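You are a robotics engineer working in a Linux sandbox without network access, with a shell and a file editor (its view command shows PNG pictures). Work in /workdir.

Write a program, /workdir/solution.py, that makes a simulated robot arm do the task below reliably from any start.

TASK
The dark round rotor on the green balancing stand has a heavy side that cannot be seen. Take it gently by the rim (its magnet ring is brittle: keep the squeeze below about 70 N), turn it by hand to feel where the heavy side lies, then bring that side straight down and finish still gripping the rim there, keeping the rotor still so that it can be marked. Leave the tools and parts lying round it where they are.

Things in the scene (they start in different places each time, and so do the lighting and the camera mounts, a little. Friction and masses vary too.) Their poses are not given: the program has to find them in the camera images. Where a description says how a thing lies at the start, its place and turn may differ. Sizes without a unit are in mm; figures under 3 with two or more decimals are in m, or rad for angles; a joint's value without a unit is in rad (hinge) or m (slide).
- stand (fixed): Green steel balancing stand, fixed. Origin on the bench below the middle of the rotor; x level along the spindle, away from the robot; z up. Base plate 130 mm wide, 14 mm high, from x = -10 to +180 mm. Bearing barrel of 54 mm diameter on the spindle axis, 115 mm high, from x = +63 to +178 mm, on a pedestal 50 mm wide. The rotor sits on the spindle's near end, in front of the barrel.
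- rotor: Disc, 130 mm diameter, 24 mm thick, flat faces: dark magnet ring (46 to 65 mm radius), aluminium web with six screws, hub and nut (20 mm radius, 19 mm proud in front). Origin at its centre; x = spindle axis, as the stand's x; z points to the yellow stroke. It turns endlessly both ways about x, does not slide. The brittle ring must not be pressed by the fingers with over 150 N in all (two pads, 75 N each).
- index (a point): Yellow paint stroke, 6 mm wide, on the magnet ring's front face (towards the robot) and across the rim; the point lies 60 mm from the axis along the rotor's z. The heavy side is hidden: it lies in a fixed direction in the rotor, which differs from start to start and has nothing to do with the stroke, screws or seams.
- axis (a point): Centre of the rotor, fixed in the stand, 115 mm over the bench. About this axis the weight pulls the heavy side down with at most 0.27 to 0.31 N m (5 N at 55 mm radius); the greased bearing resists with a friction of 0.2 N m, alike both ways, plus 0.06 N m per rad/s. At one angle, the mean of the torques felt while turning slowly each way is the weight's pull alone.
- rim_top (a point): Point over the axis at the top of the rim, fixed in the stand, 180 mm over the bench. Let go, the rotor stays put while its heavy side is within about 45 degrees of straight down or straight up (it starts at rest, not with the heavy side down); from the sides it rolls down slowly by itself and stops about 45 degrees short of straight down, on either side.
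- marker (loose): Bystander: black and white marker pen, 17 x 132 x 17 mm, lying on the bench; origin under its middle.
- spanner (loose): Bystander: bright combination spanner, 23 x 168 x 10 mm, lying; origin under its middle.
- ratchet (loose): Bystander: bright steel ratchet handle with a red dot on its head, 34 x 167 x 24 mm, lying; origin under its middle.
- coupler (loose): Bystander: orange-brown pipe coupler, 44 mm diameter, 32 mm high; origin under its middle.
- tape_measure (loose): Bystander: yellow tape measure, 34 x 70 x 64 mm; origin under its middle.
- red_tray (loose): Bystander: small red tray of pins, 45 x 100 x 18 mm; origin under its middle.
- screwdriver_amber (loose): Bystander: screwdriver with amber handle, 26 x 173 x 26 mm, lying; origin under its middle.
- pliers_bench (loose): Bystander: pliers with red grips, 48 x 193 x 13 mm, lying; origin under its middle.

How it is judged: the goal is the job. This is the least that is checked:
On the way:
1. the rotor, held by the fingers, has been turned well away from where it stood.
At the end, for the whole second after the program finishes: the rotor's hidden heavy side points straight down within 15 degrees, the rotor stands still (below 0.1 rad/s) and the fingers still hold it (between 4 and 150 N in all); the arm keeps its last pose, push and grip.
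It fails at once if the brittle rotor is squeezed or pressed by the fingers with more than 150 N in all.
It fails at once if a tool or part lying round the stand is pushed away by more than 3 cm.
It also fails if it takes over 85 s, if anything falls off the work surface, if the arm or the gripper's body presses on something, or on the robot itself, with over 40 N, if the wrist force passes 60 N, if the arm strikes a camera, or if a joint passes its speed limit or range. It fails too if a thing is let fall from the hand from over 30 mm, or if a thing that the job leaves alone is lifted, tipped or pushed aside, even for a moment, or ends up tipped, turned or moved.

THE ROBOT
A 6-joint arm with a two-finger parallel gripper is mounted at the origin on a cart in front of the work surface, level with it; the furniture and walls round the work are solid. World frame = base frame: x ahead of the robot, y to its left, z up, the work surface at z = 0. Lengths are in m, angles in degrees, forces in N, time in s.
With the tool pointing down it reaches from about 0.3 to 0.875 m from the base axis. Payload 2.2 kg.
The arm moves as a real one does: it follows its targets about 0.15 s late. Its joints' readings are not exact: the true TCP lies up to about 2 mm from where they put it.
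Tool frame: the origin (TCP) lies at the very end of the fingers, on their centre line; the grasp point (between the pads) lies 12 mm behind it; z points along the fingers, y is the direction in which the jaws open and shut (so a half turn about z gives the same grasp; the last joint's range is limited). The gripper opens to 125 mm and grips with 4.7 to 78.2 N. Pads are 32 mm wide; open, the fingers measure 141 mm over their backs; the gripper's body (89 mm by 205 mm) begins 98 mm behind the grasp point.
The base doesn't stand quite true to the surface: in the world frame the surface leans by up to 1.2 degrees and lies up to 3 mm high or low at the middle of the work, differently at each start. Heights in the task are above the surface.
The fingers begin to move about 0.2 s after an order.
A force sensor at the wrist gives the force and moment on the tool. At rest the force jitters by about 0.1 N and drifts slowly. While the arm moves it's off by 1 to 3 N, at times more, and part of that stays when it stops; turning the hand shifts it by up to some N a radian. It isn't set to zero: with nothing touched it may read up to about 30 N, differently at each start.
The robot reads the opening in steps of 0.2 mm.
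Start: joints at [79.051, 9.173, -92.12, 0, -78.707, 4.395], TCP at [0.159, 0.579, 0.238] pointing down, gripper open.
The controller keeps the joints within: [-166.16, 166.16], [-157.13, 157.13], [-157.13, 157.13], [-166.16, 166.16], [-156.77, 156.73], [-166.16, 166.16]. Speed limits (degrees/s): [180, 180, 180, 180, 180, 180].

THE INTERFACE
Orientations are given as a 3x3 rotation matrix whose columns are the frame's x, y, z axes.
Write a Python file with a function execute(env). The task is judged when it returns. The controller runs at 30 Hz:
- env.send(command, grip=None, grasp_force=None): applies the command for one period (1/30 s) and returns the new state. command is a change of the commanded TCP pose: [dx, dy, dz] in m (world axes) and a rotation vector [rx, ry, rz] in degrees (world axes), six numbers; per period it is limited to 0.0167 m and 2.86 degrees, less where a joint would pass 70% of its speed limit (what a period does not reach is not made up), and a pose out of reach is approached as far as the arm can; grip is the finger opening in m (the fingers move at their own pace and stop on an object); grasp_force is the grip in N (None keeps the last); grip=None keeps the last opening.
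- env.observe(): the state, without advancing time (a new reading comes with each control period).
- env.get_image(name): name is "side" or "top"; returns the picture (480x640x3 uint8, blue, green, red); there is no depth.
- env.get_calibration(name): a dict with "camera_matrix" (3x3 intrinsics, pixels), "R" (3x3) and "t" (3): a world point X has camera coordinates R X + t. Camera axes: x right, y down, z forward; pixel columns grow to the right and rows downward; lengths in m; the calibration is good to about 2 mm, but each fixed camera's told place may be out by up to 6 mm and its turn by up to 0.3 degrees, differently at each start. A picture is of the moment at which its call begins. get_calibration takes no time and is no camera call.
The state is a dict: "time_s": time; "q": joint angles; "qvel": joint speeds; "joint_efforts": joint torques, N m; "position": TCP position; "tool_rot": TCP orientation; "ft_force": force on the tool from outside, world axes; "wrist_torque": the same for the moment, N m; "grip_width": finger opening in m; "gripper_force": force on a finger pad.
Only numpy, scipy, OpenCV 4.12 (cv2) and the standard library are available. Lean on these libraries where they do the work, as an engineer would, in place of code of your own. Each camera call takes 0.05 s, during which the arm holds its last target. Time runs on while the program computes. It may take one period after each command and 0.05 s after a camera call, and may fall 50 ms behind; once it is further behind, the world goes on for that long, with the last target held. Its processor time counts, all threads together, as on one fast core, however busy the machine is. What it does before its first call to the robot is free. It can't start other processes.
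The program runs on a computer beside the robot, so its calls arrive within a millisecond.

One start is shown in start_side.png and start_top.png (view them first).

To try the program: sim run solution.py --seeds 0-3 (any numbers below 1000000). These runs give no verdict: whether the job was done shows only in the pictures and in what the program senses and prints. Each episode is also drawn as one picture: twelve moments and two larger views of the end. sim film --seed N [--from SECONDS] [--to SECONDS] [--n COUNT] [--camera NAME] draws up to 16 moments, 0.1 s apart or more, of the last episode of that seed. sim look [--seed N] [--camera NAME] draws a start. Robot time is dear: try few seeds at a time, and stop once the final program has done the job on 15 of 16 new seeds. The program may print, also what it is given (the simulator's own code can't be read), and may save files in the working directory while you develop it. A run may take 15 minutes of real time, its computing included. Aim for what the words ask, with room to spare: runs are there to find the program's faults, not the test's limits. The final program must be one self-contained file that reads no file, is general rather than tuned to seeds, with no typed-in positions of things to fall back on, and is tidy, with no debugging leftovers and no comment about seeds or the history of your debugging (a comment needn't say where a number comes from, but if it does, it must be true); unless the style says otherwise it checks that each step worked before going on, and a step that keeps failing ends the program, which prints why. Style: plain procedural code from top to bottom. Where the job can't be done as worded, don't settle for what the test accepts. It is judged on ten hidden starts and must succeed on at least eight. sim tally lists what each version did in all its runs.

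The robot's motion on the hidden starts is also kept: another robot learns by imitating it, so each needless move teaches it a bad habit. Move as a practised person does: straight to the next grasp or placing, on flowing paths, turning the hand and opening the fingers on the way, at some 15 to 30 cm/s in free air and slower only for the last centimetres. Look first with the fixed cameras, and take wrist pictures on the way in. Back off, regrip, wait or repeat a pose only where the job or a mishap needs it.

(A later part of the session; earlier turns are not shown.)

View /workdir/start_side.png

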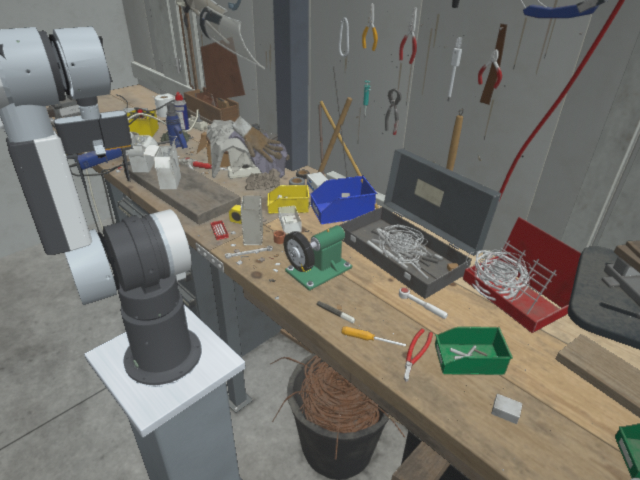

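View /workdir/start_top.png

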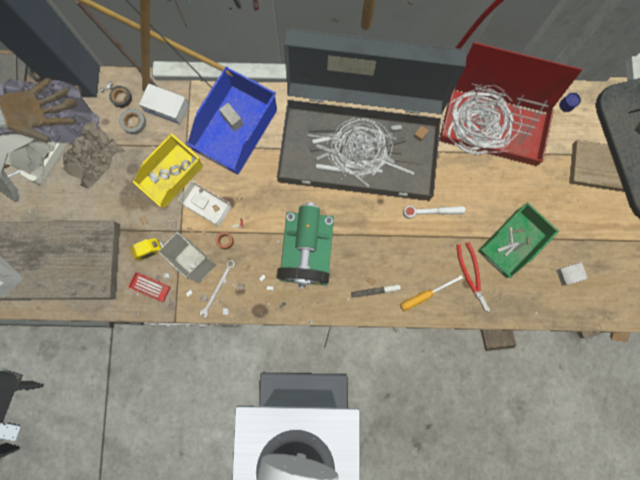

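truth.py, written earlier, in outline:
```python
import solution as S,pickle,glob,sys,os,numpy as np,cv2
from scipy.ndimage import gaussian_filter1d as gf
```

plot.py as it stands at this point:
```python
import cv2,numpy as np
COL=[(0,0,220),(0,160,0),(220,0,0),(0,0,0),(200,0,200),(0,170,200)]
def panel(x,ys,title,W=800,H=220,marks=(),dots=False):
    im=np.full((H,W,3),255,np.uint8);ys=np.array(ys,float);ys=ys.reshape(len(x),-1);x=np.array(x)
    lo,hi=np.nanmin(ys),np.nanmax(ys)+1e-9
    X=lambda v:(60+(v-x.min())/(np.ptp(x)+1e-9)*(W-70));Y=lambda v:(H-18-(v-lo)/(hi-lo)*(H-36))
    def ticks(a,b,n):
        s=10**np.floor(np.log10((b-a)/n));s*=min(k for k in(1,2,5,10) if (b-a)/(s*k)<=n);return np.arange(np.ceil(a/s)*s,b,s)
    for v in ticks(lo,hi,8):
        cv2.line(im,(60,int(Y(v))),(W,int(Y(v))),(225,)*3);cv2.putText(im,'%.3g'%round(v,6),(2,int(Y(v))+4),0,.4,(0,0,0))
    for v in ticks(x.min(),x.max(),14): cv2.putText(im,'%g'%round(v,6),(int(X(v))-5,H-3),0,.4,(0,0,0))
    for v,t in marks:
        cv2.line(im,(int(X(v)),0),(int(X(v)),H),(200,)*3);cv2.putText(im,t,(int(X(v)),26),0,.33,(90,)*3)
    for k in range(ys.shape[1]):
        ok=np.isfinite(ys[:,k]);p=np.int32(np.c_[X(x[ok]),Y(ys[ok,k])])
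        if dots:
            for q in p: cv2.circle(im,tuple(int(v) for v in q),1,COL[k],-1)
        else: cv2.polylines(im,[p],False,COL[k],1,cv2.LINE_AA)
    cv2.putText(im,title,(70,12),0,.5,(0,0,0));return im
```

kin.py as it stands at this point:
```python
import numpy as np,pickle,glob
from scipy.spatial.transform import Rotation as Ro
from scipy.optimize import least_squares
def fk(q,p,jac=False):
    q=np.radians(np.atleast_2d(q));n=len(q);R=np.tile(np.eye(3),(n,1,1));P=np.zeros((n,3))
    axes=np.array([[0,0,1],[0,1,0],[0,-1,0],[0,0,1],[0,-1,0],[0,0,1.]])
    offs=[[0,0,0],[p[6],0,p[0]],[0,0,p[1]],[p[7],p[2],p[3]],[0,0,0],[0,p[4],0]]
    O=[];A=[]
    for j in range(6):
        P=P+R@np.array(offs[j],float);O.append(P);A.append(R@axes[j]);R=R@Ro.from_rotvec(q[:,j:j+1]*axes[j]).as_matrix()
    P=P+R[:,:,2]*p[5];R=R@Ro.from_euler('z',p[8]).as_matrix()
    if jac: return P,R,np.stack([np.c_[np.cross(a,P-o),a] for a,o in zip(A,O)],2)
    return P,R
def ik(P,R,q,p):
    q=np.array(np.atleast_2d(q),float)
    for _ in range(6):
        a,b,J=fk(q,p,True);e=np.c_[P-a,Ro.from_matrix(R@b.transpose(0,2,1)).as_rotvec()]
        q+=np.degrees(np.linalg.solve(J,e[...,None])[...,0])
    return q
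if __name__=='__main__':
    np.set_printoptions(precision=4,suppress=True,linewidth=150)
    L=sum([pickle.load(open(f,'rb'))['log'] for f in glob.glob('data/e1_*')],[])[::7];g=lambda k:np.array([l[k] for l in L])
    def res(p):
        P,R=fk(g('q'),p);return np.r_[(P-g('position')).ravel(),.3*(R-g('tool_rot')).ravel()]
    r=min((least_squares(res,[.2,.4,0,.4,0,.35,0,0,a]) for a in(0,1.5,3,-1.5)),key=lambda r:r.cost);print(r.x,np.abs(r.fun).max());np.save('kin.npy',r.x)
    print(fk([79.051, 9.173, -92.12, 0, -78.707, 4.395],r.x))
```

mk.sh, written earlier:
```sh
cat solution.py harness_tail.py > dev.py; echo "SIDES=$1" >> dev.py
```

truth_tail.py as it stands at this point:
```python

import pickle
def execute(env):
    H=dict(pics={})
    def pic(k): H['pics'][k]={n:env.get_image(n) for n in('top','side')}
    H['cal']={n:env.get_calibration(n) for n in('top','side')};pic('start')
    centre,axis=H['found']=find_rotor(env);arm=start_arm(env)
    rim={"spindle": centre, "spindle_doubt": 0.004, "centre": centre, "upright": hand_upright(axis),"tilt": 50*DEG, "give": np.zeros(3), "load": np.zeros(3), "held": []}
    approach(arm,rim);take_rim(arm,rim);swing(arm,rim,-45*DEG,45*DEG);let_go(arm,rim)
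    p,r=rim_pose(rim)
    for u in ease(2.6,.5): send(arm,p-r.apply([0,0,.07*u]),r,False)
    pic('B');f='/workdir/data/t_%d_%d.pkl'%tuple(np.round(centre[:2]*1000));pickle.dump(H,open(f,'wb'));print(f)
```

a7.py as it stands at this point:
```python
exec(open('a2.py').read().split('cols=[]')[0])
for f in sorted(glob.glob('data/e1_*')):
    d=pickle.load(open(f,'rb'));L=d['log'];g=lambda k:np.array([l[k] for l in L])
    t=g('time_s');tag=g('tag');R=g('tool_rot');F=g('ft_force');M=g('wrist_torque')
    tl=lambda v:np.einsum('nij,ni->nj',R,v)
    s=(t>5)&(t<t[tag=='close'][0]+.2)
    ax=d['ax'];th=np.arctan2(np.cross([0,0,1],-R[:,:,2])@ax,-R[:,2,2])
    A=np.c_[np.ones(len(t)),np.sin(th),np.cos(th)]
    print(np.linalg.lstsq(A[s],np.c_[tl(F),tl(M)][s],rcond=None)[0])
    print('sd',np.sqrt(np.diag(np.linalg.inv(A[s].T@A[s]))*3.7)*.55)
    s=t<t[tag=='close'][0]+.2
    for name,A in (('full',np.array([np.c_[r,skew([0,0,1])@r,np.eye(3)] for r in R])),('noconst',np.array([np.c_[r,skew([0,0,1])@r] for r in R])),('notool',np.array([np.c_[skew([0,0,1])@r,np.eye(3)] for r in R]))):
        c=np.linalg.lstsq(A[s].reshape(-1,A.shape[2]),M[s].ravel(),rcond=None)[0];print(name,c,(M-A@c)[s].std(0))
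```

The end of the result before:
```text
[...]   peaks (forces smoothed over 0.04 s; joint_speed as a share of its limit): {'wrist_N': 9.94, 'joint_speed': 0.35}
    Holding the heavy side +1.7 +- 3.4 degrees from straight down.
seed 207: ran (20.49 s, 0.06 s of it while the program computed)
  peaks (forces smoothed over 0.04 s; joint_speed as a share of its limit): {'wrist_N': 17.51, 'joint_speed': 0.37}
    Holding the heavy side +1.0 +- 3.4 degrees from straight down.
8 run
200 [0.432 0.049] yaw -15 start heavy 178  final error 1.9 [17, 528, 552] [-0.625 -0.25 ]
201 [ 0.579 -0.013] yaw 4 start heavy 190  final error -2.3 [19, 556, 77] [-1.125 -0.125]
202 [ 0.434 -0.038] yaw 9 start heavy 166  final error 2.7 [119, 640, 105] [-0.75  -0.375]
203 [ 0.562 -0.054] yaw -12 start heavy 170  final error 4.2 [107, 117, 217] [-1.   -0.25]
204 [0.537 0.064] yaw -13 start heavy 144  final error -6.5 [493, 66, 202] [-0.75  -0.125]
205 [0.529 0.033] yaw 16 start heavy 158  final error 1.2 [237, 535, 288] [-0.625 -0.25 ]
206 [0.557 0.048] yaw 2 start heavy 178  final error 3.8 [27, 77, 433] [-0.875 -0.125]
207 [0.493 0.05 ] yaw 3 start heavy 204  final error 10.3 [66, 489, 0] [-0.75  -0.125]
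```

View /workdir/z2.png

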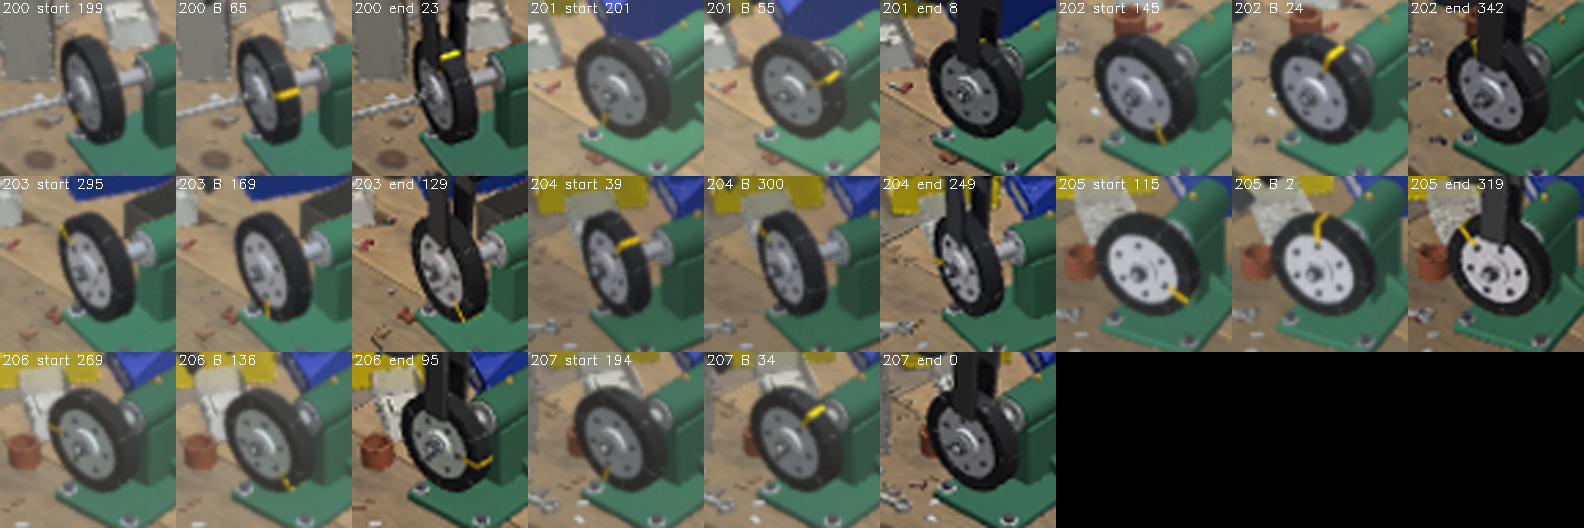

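```bash
cd /workdir; sim run solution.py --seeds 208-215 > run3.txt; grep -v drawn run3.txt | grep -v printed: ; sim run truthrun.py --seeds 208-215 > tr3.txt; python3 ev.py | tail -8; cp z2.png z3.png; sh mk.sh 2; sim run dev.py --seeds 207; python3 truth.py 1; python3 look.py data/h_493_50.pkl
```

View /workdir/z3.png

View /workdir/z.png

```text
seed 208: ran (20.9 s)
  peaks (forces smoothed over 0.04 s; joint_speed as a share of its limit): {'wrist_N': 10.68, 'joint_speed': 0.39}
    Holding the heavy side +2.2 +- 4.4 degrees from straight down.
seed 209: ran (21.17 s)
  peaks (forces smoothed over 0.04 s; joint_speed as a share of its limit): {'wrist_N': 8.27, 'joint_speed': 0.43}
    Holding the heavy side +1.6 +- 3.2 degrees from straight down.
seed 210: ran (20.82 s, 0.05 s of it while the program computed)
  peaks (forces smoothed over 0.04 s; joint_speed as a share of its limit): {'wrist_N': 8.54, 'joint_speed': 0.37}
    Holding the heavy side +0.1 +- 3.7 degrees from straight down.
seed 211: ran (21.1 s)
  peaks (forces smoothed over 0.04 s; joint_speed as a share of its limit): {'wrist_N': 14.52, 'joint_speed': 0.44}
    Holding the heavy side +1.3 +- 3.4 degrees from straight down.
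seed 212: ran (21.32 s, 0.09 s of it while the program computed)
  peaks (forces smoothed over 0.04 s; joint_speed as a share of its limit): {'wrist_N': 11.61, 'joint_speed': 0.4}
    Holding the heavy side +1.3 +- 3.4 degrees from straight down.
seed 213: ran (20.74 s, 0.11 s of it while the program computed)
  peaks (forces smoothed over 0.04 s; joint_speed as a share of its limit): {'wrist_N': 12.09, 'joint_speed': 0.39}
    Holding the heavy side +1.4 +- 3.3 degrees from straight down.
seed 214: ran (20.58 s, 0.05 s of it while the program computed)
  peaks (forces smoothed over 0.04 s; joint_speed as a share of its limit): {'wrist_N': 14.41, 'joint_speed': 0.42}
    Holding the heavy side +2.2 +- 3.4 degrees from straight down.
seed 215: ran (20.97 s, 0.07 s of it while the program computed)
  peaks (forces smoothed over 0.04 s; joint_speed as a share of its limit): {'wrist_N': 7.64, 'joint_speed': 0.37}
    Holding the heavy side +1.2 +- 3.3 degrees from straight down.
8 run
208 [0.538 0.023] yaw 20 start heavy 212  final error -1.9 [617, 111, 140] [-0.625  0.   ]
209 [ 0.428 -0.001] yaw -23 start heavy 284  final error 11.9 [0, 23, 231] [-0.875 -0.25 ]
210 [ 0.553 -0.054] yaw -19 start heavy 210  final error 3.4 [38, 636, 22] [-1.    -0.125]
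211 [ 0.425 -0.121] yaw 7 start heavy 173  final error 8.2 [618, 94, 186] [-1.  -0.5]
212 [ 0.541 -0.073] yaw 13 start heavy 165  final error 8.4 [372, 36, 160] [-1.125 -0.25 ]
213 [0.493 0.003] yaw -5 start heavy 179  final error 10.6 [28, 23, 112] [-0.875 -0.125]
214 [0.443 0.061] yaw 19 start heavy 182  final error 12.1 [111, 88, 197] [-0.5   -0.125]
215 [0.552 0.004] yaw 18 start heavy 181  final error 8.4 [21, 2, 528] [-1.125  0.   ]
seed 207: ran (41.68 s, 0.08 s of it while the program computed)
  peaks (forces smoothed over 0.04 s; joint_speed as a share of its limit): {'wrist_N': 17.71, 'joint_speed': 0.43}
  printed:
    Holding the heavy side +1.7 +- 3.4 degrees from straight down.
    t 19.4 tilt 6 [(-67.0, 11.6), (14.4, 3.6), (1.7, 3.4)]
seed 207 drawn, picture: /workdir/pics/film_64_207.png
1 run
data/h_493_50.pkl stop angle 39.4  start heavy -161  FINAL ERROR 2.8  (end pic 5.2) [('t', 741), ('s', 484), ('s', 101)]
[ 9.031 -0.968  2.879] [-0.     0.002 -0.021]
```

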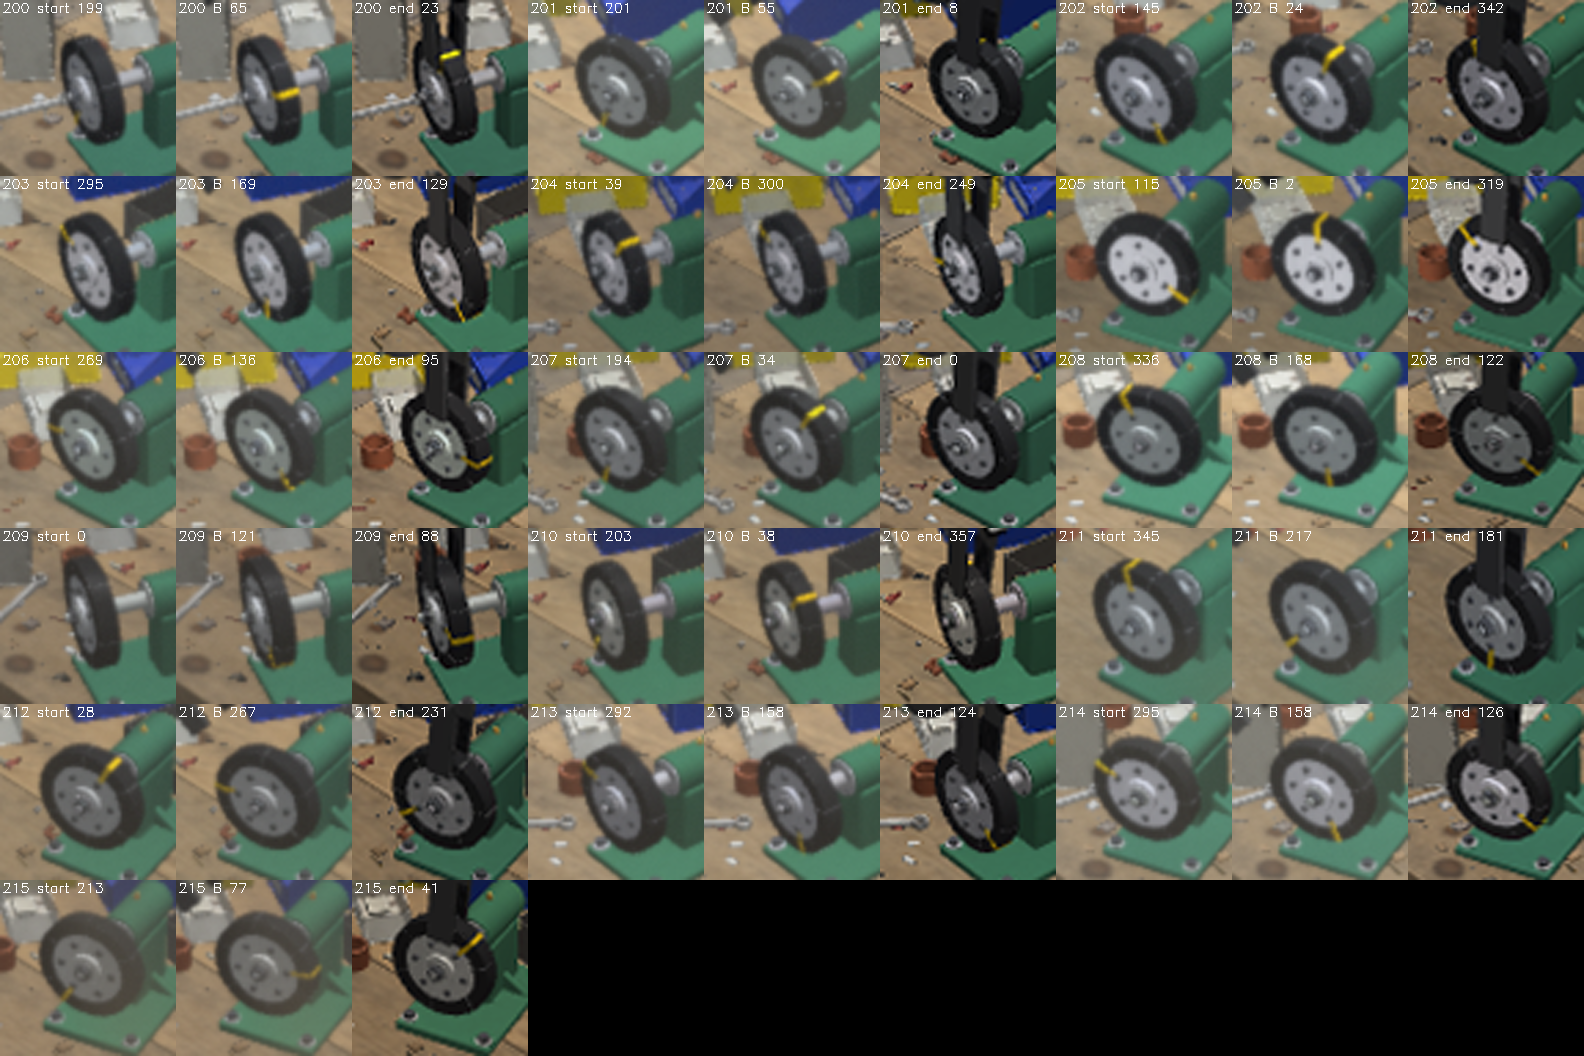

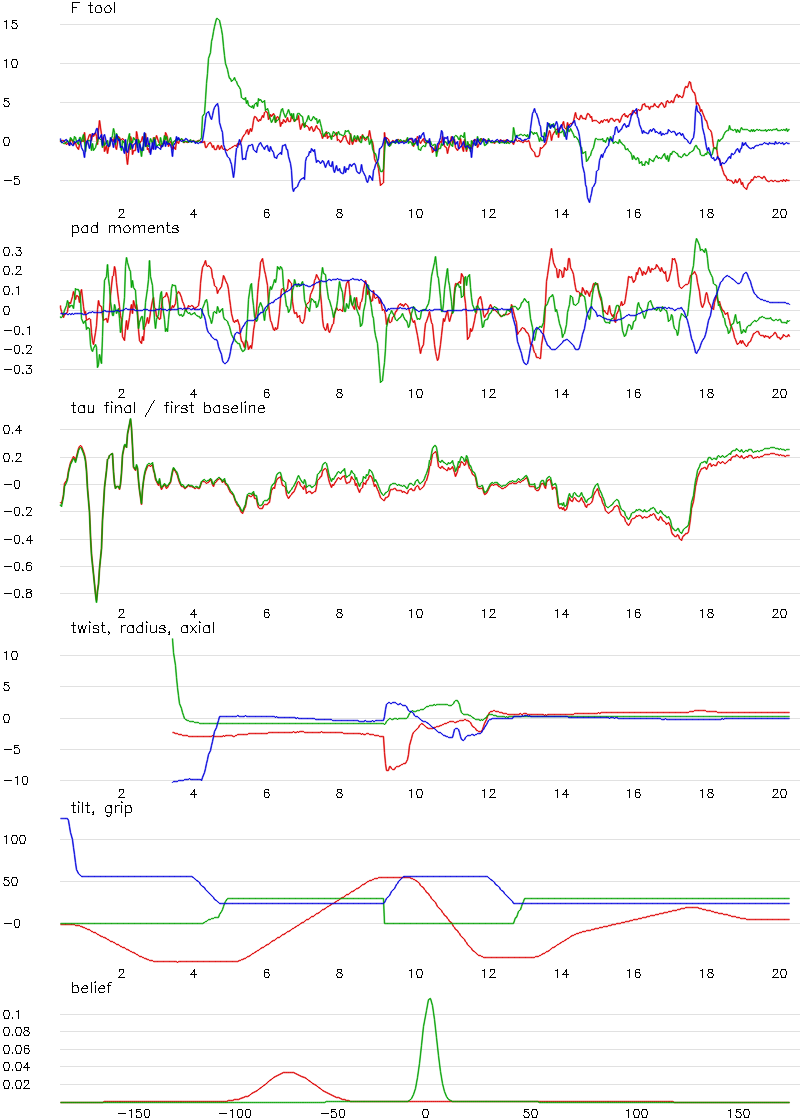

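```bash
cd /workdir; sed -e 's/"tilt": 50\*DEG/"tilt": -45*DEG/; s/swing(arm,rim,-45\*DEG,45\*DEG)/swing(arm,rim,50*DEG,45*DEG)/; s#data/t_#data/u_#' truth_tail.py | cat solution.py - > truthrun2.py
sim run truthrun2.py --seeds 213-214 | grep pkl; sim run truthrun2.py --seeds 209 | grep pkl
python3 - <<'E'
from truth import *
for f in sorted(glob.glob('data/u_*'),key=os.path.getmtime):
    U=pickle.load(open(f,'rb'));T=pickle.load(open(f.replace('u_','t_'),'rb'));b,c=stroke(T,'B')['side'],stroke(U,'B')['side']
    half=wr(b[0]-c[0])/2;print(f,b,c,'stop %.1f'%half,'correction to the one-sided error %.1f'%(half-44.5))
E
sim tally solution.py; sed -n 1,62p solution.py; sed -n '/^def bring_heavy/,$p' solution.py; awk 'length>120' solution.py
```

View /workdir/pics/film_64_207.png

```text
    /workdir/data/u_493_3.pkl
    /workdir/data/u_443_61.pkl
    /workdir/data/u_428_-1.pkl
data/u_443_61.pkl (np.float64(157.99179983571793), np.float32(88.77287)) (np.float64(80.52574479233704), np.float32(214.74753)) stop 38.7 correction to the one-sided error -5.8
data/u_493_3.pkl (np.float64(157.6727378943894), np.float32(23.299181)) (np.float64(82.47087788342606), np.float32(185.96915)) stop 37.6 correction to the one-sided error -6.9
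data/u_428_-1.pkl (np.float64(120.8137754749212), np.float32(23.551212)) (np.float64(0.0), np.float32(0.0)) stop 60.4 correction to the one-sided error 15.9
version 1, grab.py: 12 runs, on seeds 0-11; peak wrist force 1 N, highest fall 0 mm, largest shift of a thing to be left alone 0 mm
version 2, exp1.py: 2 runs, on seeds 0-1; peak wrist force 21 N, highest fall 0 mm, largest shift of a thing to be left alone 0 mm
version 3, dev.py: 2 runs, on seeds 2-3; peak wrist force 11 N, highest fall 0 mm, largest shift of a thing to be left alone 0 mm
version 4, dev.py: 4 runs, on seeds 4-7; peak wrist force 14 N, highest fall 0 mm, largest shift of a thing to be left alone 0 mm
version 5, stage.py: 2 runs, on seeds 6-7; peak wrist force 16 N, highest fall 0 mm, largest shift of a thing to be left alone 0 mm
version 6, solution.py: 4 runs, on seeds 100-103; peak wrist force 16 N, highest fall 0 mm, largest shift of a thing to be left alone 0 mm
version 7, truthrun.py: 4 runs, on seeds 100-103; peak wrist force 29 N, highest fall 0 mm, largest shift of a thing to be left alone 0 mm
version 8, dev.py: 1 runs, on seeds 101; peak wrist force 13 N, highest fall 0 mm, largest shift of a thing to be left alone 0 mm
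version 9, solution.py as it stands: 16 runs, on seeds 200-215; peak wrist force 18 N, highest fall 0 mm, largest shift of a thing to be left alone 0 mm
version 10, truthrun.py: 16 runs, on seeds 200-215; peak wrist force 15 N, highest fall 0 mm, largest shift of a thing to be left alone 0 mm
version 11, dev.py: 1 runs, on seeds 207; peak wrist force 18 N, highest fall 0 mm, largest shift of a thing to be left alone 0 mm
version 12, truthrun2.py: 3 runs, on seeds 209,213-214; peak wrist force 12 N, highest fall 0 mm, largest shift of a thing to be left alone 0 mm
"""Feel for the heavy side of the rotor, turn it straight down and hold it there.

The rotor is wider than the jaws open, so the hand pinches the rim across its two faces and
swings about the spindle. Angles about the spindle are in rad and positive about the stand's x:
"tilt" is the hand's angle from straight above, "heavy" the heavy side's from straight below.
"""
import cv2
import numpy as np
from scipy.linalg import solve_triangular
from scipy.ndimage import gaussian_filter1d
from scipy.optimize import least_squares
from scipy.spatial.transform import Rotation

DEG = np.pi / 180
DT = 1 / 30
UP = np.array([0.0, 0.0, 1.0])

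# Robot
START_TCP = np.array([0.159, 0.579, 0.238])  # commanded at the start; the real arm sags below it
SENSOR_BEHIND_TCP = 0.264
PAD_BEHIND_TCP = 0.011
HAND_MASS, MASS_BEHIND_TCP = 1.75, 0.165
FREE_FORCE_LIMIT, CONTACT_FORCE_LIMIT = 20.0, 35.0

# Errors of the wrist sensor, as standard deviations or variances
IDLE_SPREAD = np.array([10.0] * 6 + [0.3] * 6 + [0.15, 0.15, 3.0])  # of the unknowns in idle_terms
MOMENT_VARIANCE = 0.004
LEVER_DOUBT = np.array([0.003, 0.0, 0.0015])  # m, for a force along the tool's x, y and z

# Rotor
AXIS_HEIGHT = 0.115
THICKNESS = 0.024
WEIGHT_TORQUE = 0.29
BEARING_FRICTION, FRICTION_DOUBT = 0.2, 0.025
BEARING_DRAG = 0.06
ROLL_LIMIT = 45 * DEG  # let go, it stays put this near to the top or the bottom
ANGLES = np.arange(-180, 180) * DEG  # grid for the belief about the heavy side
SURPRISE = 1e-5  # belief kept in every direction, so that the feel can overrule a wrong expectation

# Handling
TIP_RADIUS = 0.043  # puts the pads on the magnet ring
PAD_RADIUS = TIP_RADIUS + PAD_BEHIND_TCP
OPENING = 0.056
TOUCH_FORCE = 8.0
GRIP_FORCE = 30.0  # a pad, so 60 N in all
CLOSING_SPEED, OPENING_SPEED = 0.045, 0.06
GIVE, YIELD_RATE, TWIST_RATE = 0.0001, 0.0006, 0.02  # compliance: m per N, m/s per N, rad/s per N m
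TILT_MIN, TILT_MAX = -45 * DEG, 55 * DEG  # there is taller clutter on the left
TRAVEL_SPEED = 0.28
SWING_RATE, TURN_RATE, FEEL_RATE = 55 * DEG, 27 * DEG, 10 * DEG
FEEL_SPAN = 15 * DEG
MAX_OFFSET, MAX_DOUBT = 3 * DEG, 5.5 * DEG


# ---------------------------------------------------------------- finding the stand

def box(x0, x1, half_width, z0, z1):
    return np.array([[x, y, z] for x in (x0, x1) for y in (-half_width, half_width) for z in (z0, z1)])


def cylinder(x0, x1, radius):
    return np.array([[x, radius * np.cos(a), AXIS_HEIGHT + radius * np.sin(a)]
def bring_heavy_side_down(env):
    centre, axis = find_rotor(env)
    arm = start_arm(env)
    # "spindle" is where the axis is thought to be; "centre" plus "give" is what the hand is told to swing about.
    rim = {"spindle": centre, "spindle_doubt": 0.004, "centre": centre, "upright": hand_upright(axis),
           "tilt": TILT_MIN, "give": np.zeros(3), "load": np.zeros(3), "held": []}
    approach(arm, rim)
    take_rim(arm, rim)

    # The rotor stood at rest, so its heavy side was near the top or, less likely, short of the bottom.
    at_rest = np.abs(np.sin(ANGLES)) < np.sin(ROLL_LIMIT)
    prior = gaussian_filter1d(at_rest * np.where(np.cos(ANGLES) < 0, 1.0, 0.3), 4, mode="wrap") + SURPRISE
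    swing(arm, rim, TILT_MAX, TURN_RATE)

    for _ in range(5):
        # The last stroke tells roughly where the heavy side is, once letting go has shown the sensor's
        # idle reading at its far end. Take a new hold that has the bottom in the middle of the hand's swing.
        let_go(arm, rim)
        prior = left_alone(feel(arm, rim, prior))
        heavy, doubt = best_guess(prior)
        spindle, _ = pad_track(rim)
        rim.update(spindle=spindle, spindle_doubt=0.001, centre=spindle, give=rim["centre"] + rim["give"] - spindle)
        swing(arm, rim, (TILT_MIN + TILT_MAX) / 2 + heavy, SWING_RATE, free=True)
        take_rim(arm, rim)

        # Feel slowly through the bottom and back to it: the friction cancels between the two ways.
        swing(arm, rim, rim["tilt"] - heavy - np.copysign(FEEL_SPAN, heavy), TURN_RATE, slow_within=2 * FEEL_SPAN)
        heavy, doubt = best_guess(feel(arm, rim, prior))
        for _ in range(2):
            if not TILT_MIN < rim["tilt"] - heavy < TILT_MAX:
                break
            swing(arm, rim, rim["tilt"] - heavy, FEEL_RATE)
            hold_still(arm, rim)
            heavy, doubt = best_guess(feel(arm, rim, prior))
            if abs(heavy) < MAX_OFFSET:
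                break
        if abs(heavy) < MAX_OFFSET and doubt < MAX_DOUBT:
            return heavy, doubt
    raise RuntimeError(f"the heavy side is still {heavy / DEG:.0f} +- {doubt / DEG:.0f} degrees from straight down")


def execute(env):
    try:
        heavy, doubt = bring_heavy_side_down(env)
    except RuntimeError as reason:
        print(f"Stopped: {reason}.")
    else:
        print(f"Holding the heavy side {heavy / DEG:+.1f} +- {doubt / DEG:.1f} degrees from straight down.")
```

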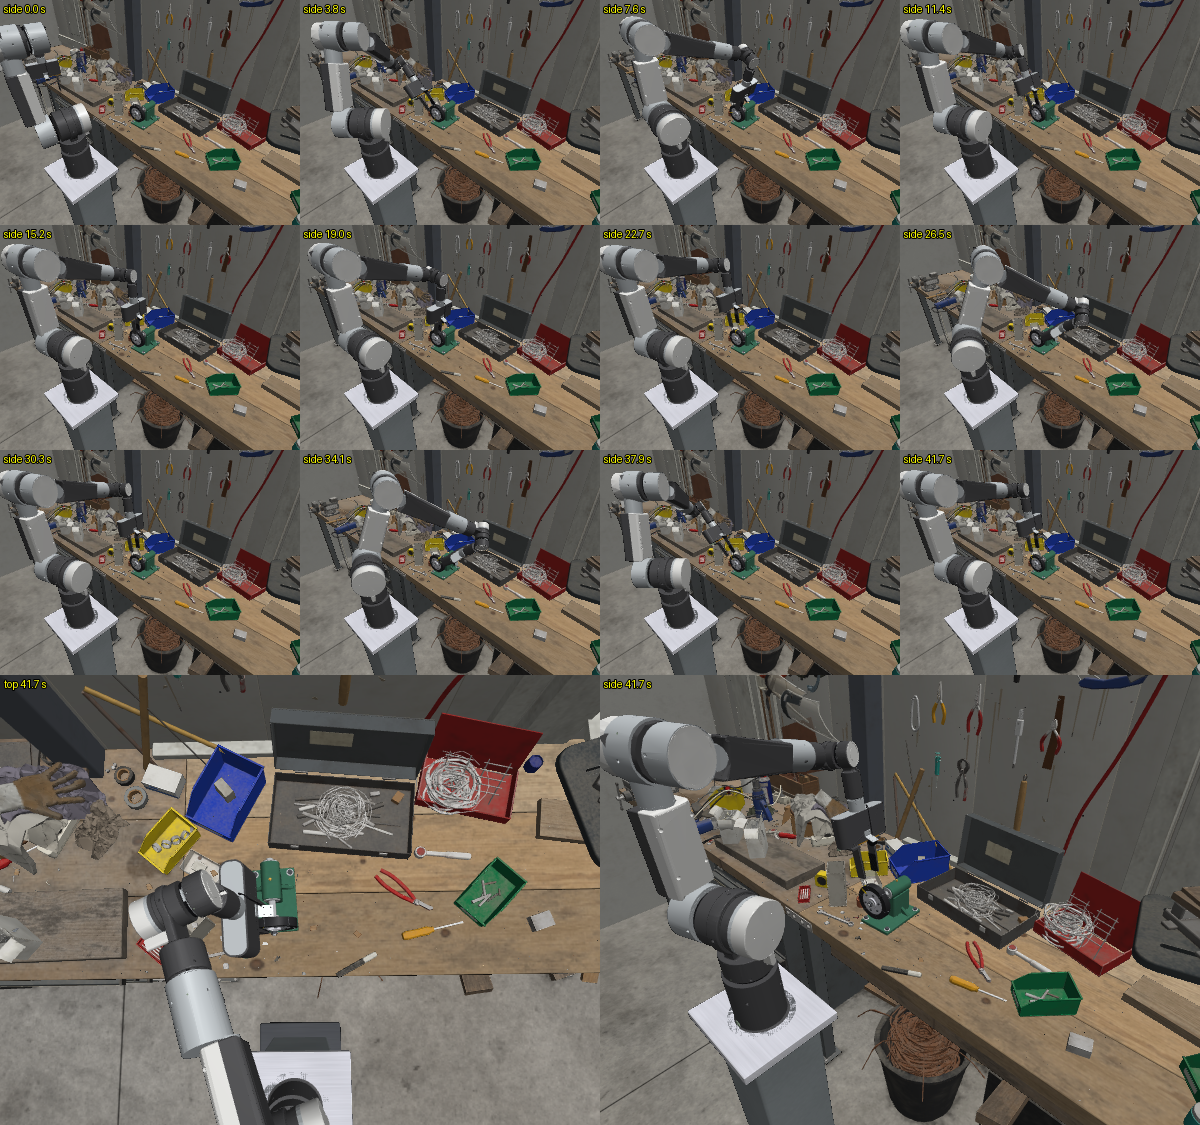

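```bash
cd /workdir; grep -E "^seed.*ran|peaks" old/tr1.txt; python3 - <<'E'
from truth import *
U=pickle.load(open('data/u_428_-1.pkl','rb'));print(stroke(U,'B'),stroke(U,'start'))
o=[]
for n in('side','top'):
    c=np.int32(S.project(U['found'][0],U['cal'][n]));o.append(cv2.resize(U['pics']['B'][n][c[1]-45:c[1]+45,c[0]-45:c[0]+45],None,fx=6,fy=6,interpolation=cv2.INTER_CUBIC))
cv2.imwrite('z.png',cv2.hconcat(o))
E
```

View /workdir/z.png

```text
seed 100: ran (12.88 s, 0.08 s of it while the program computed)
  peaks (forces smoothed over 0.04 s; joint_speed as a share of its limit): {'wrist_N': 12.42, 'joint_speed': 0.44}
seed 101: ran (13.3 s)
  peaks (forces smoothed over 0.04 s; joint_speed as a share of its limit): {'wrist_N': 6.94, 'joint_speed': 0.44}
seed 102: ran (13.37 s, 0.11 s of it while the program computed)
  peaks (forces smoothed over 0.04 s; joint_speed as a share of its limit): {'wrist_N': 10.27, 'joint_speed': 0.4}
seed 103: ran (13.16 s, 0.09 s of it while the program computed)
  peaks (forces smoothed over 0.04 s; joint_speed as a share of its limit): {'wrist_N': 28.93, 'joint_speed': 0.45}
{'side': (np.float64(0.0), np.float32(0.0)), 'top': (np.float64(44.609679189270615), np.float32(383.95438))} {'side': (np.float64(0.0), np.float32(0.0)), 'top': (np.float64(0.0), np.float32(0.0))}
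```

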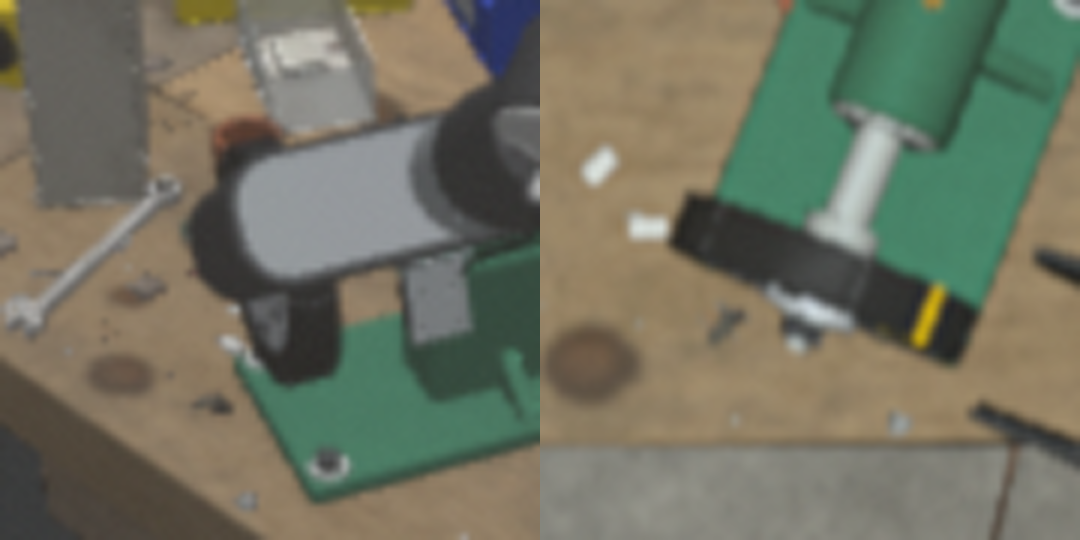

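```bash
cd /workdir; sed -e "s#pic('B');#pic('B');H['log']=arm['log'];H['idle']=arm['idle'];#; s#data/t_#data/v_#" truth_tail.py | cat solution.py - > truthrun3.py; sim run truthrun3.py --seeds 103 | grep peaks; python3 - <<'E'
import solution as S,pickle,glob
from plot import *
H=pickle.load(open(glob.glob('data/v_*')[0],'rb'));L=H['log'];g=lambda k:np.array([l[k] for l in L]);t=g('time_s');R=g('tool_rot')
W=np.array([S.contact_wrench(H,s) for s in L]);tl=lambda v:np.einsum('nij,ni->nj',R,v)
cv2.imwrite('z.png',cv2.vconcat([panel(t,tl(W[:,:3]),'F',W=1200),panel(t,tl(W[:,3:]),'M',W=1200),panel(t,g('q'),'q',W=1200),panel(t,np.c_[g('gripper_force'),g('grip_width')*1000],'grip',W=1200)]))
from kin import *
p=np.load('kin.npy');np.set_printoptions(precision=0,suppress=True)
for x,y,yaw in((.445,-.101,.3),(.425,-.121,.12),(.42,-.17,.45),(.42,-.1,.45),(.42,-.17,0),(.42,.09,.45)):
    ax=np.array([np.cos(yaw),np.sin(yaw),0]);path=[]
    def send(arm,pos,rot,free,**k): path.append((pos,rot.as_matrix()));return dict(position=pos)
    S.send=send;S.approach(dict(position=S.START_TCP,rot=S.hand_upright(np.array([.9644,-.2646,0]))),dict(upright=S.hand_upright(ax),tilt=S.TILT_MIN,centre=np.array([x,y,.115]),give=0))
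    q=[79.051, 9.173, -92.12, 0, -78.707, 4.395];Q=[]
    for P,R in path: q=ik(P[None],R[None],q,p);Q.append(q[0])
    print(x,y,yaw,np.min(Q,0),np.max(Q,0),np.abs(np.diff(Q,axis=0)).max(0)*30)
E
```

View /workdir/z.png

```text
  peaks (forces smoothed over 0.04 s; joint_speed as a share of its limit): {'wrist_N': 29.28, 'joint_speed': 0.45}
0.445 -0.101 0.3 [  33.   -9. -136.  -46.  -90.  -51.] [ 79.   9. -92.  -0. -72.   4.] [22. 11. 18. 27. 16. 25.]
0.425 -0.121 0.12 [  30.   -5. -132.  -42.  -92.  -47.] [ 79.   9. -92.  -0. -76.   4.] [23. 11. 15. 25. 14. 23.]
0.42 -0.17 0.45 [  25.  -28. -150.  -52.  -90.  -63.] [ 79.   9. -92.  -0. -64.   4.] [30. 16. 23. 28. 23. 29.]
0.42 -0.1 0.45 [  36.  -20. -146.  -48.  -90.  -55.] [ 79.   9. -92.  -0. -70.   4.] [23. 14. 24. 27. 17. 26.]
0.42 -0.17 0 [  22.   -5. -130.  -43.  -92.  -47.] [ 79.   9. -92.  -0. -75.   4.] [25. 12. 16. 25. 14. 22.]
0.42 0.09 0.45 [  56.    2. -127.  -38.  -91.  -43.] [ 79.   9. -92.  -0. -79.   4.] [11.  6. 24. 27. 16. 31.]
```

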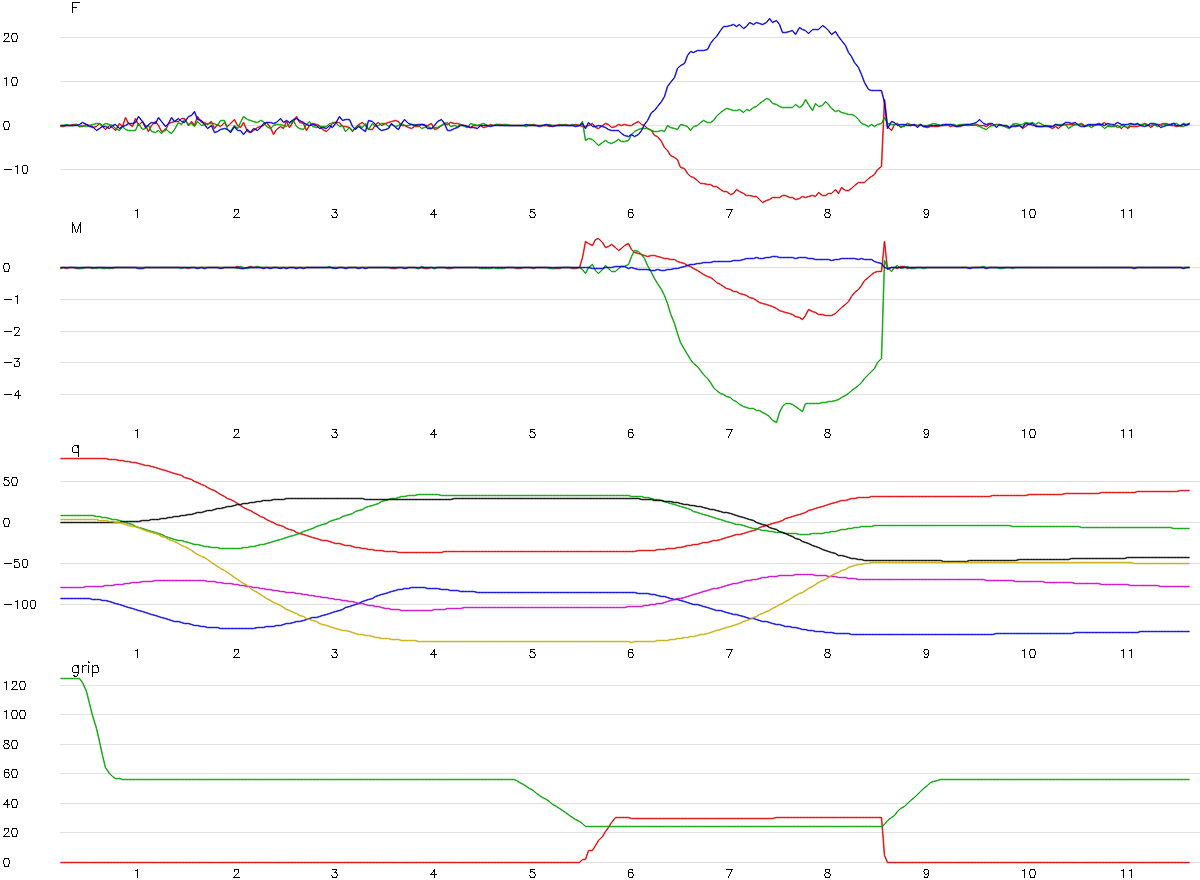

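```bash
cd /workdir; python3 - <<'E'
import solution as S,pickle,glob,numpy as np
np.set_printoptions(precision=1,suppress=True)
H=pickle.load(open(glob.glob('data/v_*')[0],'rb'));c,ax=H['found'];held=[s for s in H['log'] if s['gripper_force']>20]
rim=dict(held=held,upright=S.hand_upright(ax),spindle=c,spindle_doubt=.004);sp,turn=S.pad_track(rim)
print('vision error mm',(sp-c)*1000)
for s in held[::15]: print((sp-s['position'])@s['tool_rot']*1000)
E
cp solution.py /tmp/s.py; sim tally solution.py | grep "as it stands"; rm -f z.png z2.png z3.png; mkdir -p dev; mv a[0-9].py b[0-9].py ev.py exp1.py grab.py harness_tail.py kin.* look.py mk.sh plot.py stage*.py truth*.py tv.py vis.py dev.py run*.txt tr*.txt old data dev/; ls
```

```text
vision error mm [ 2.4 -9.7 -3. ]
[-8.9  0.9 37.8]
[-8.7  0.7 37.9]
[-8.6  0.5 37.9]
[-8.4  0.  37.8]
[-9.5 -0.5 37.6]
[-12.2  -1.   37.1]
version 9, solution.py as it stands: 16 runs, on seeds 200-215; peak wrist force 18 N, highest fall 0 mm, largest shift of a thing to be left alone 0 mm
dev
pics
solution.py
start_side.png
start_top.png
```

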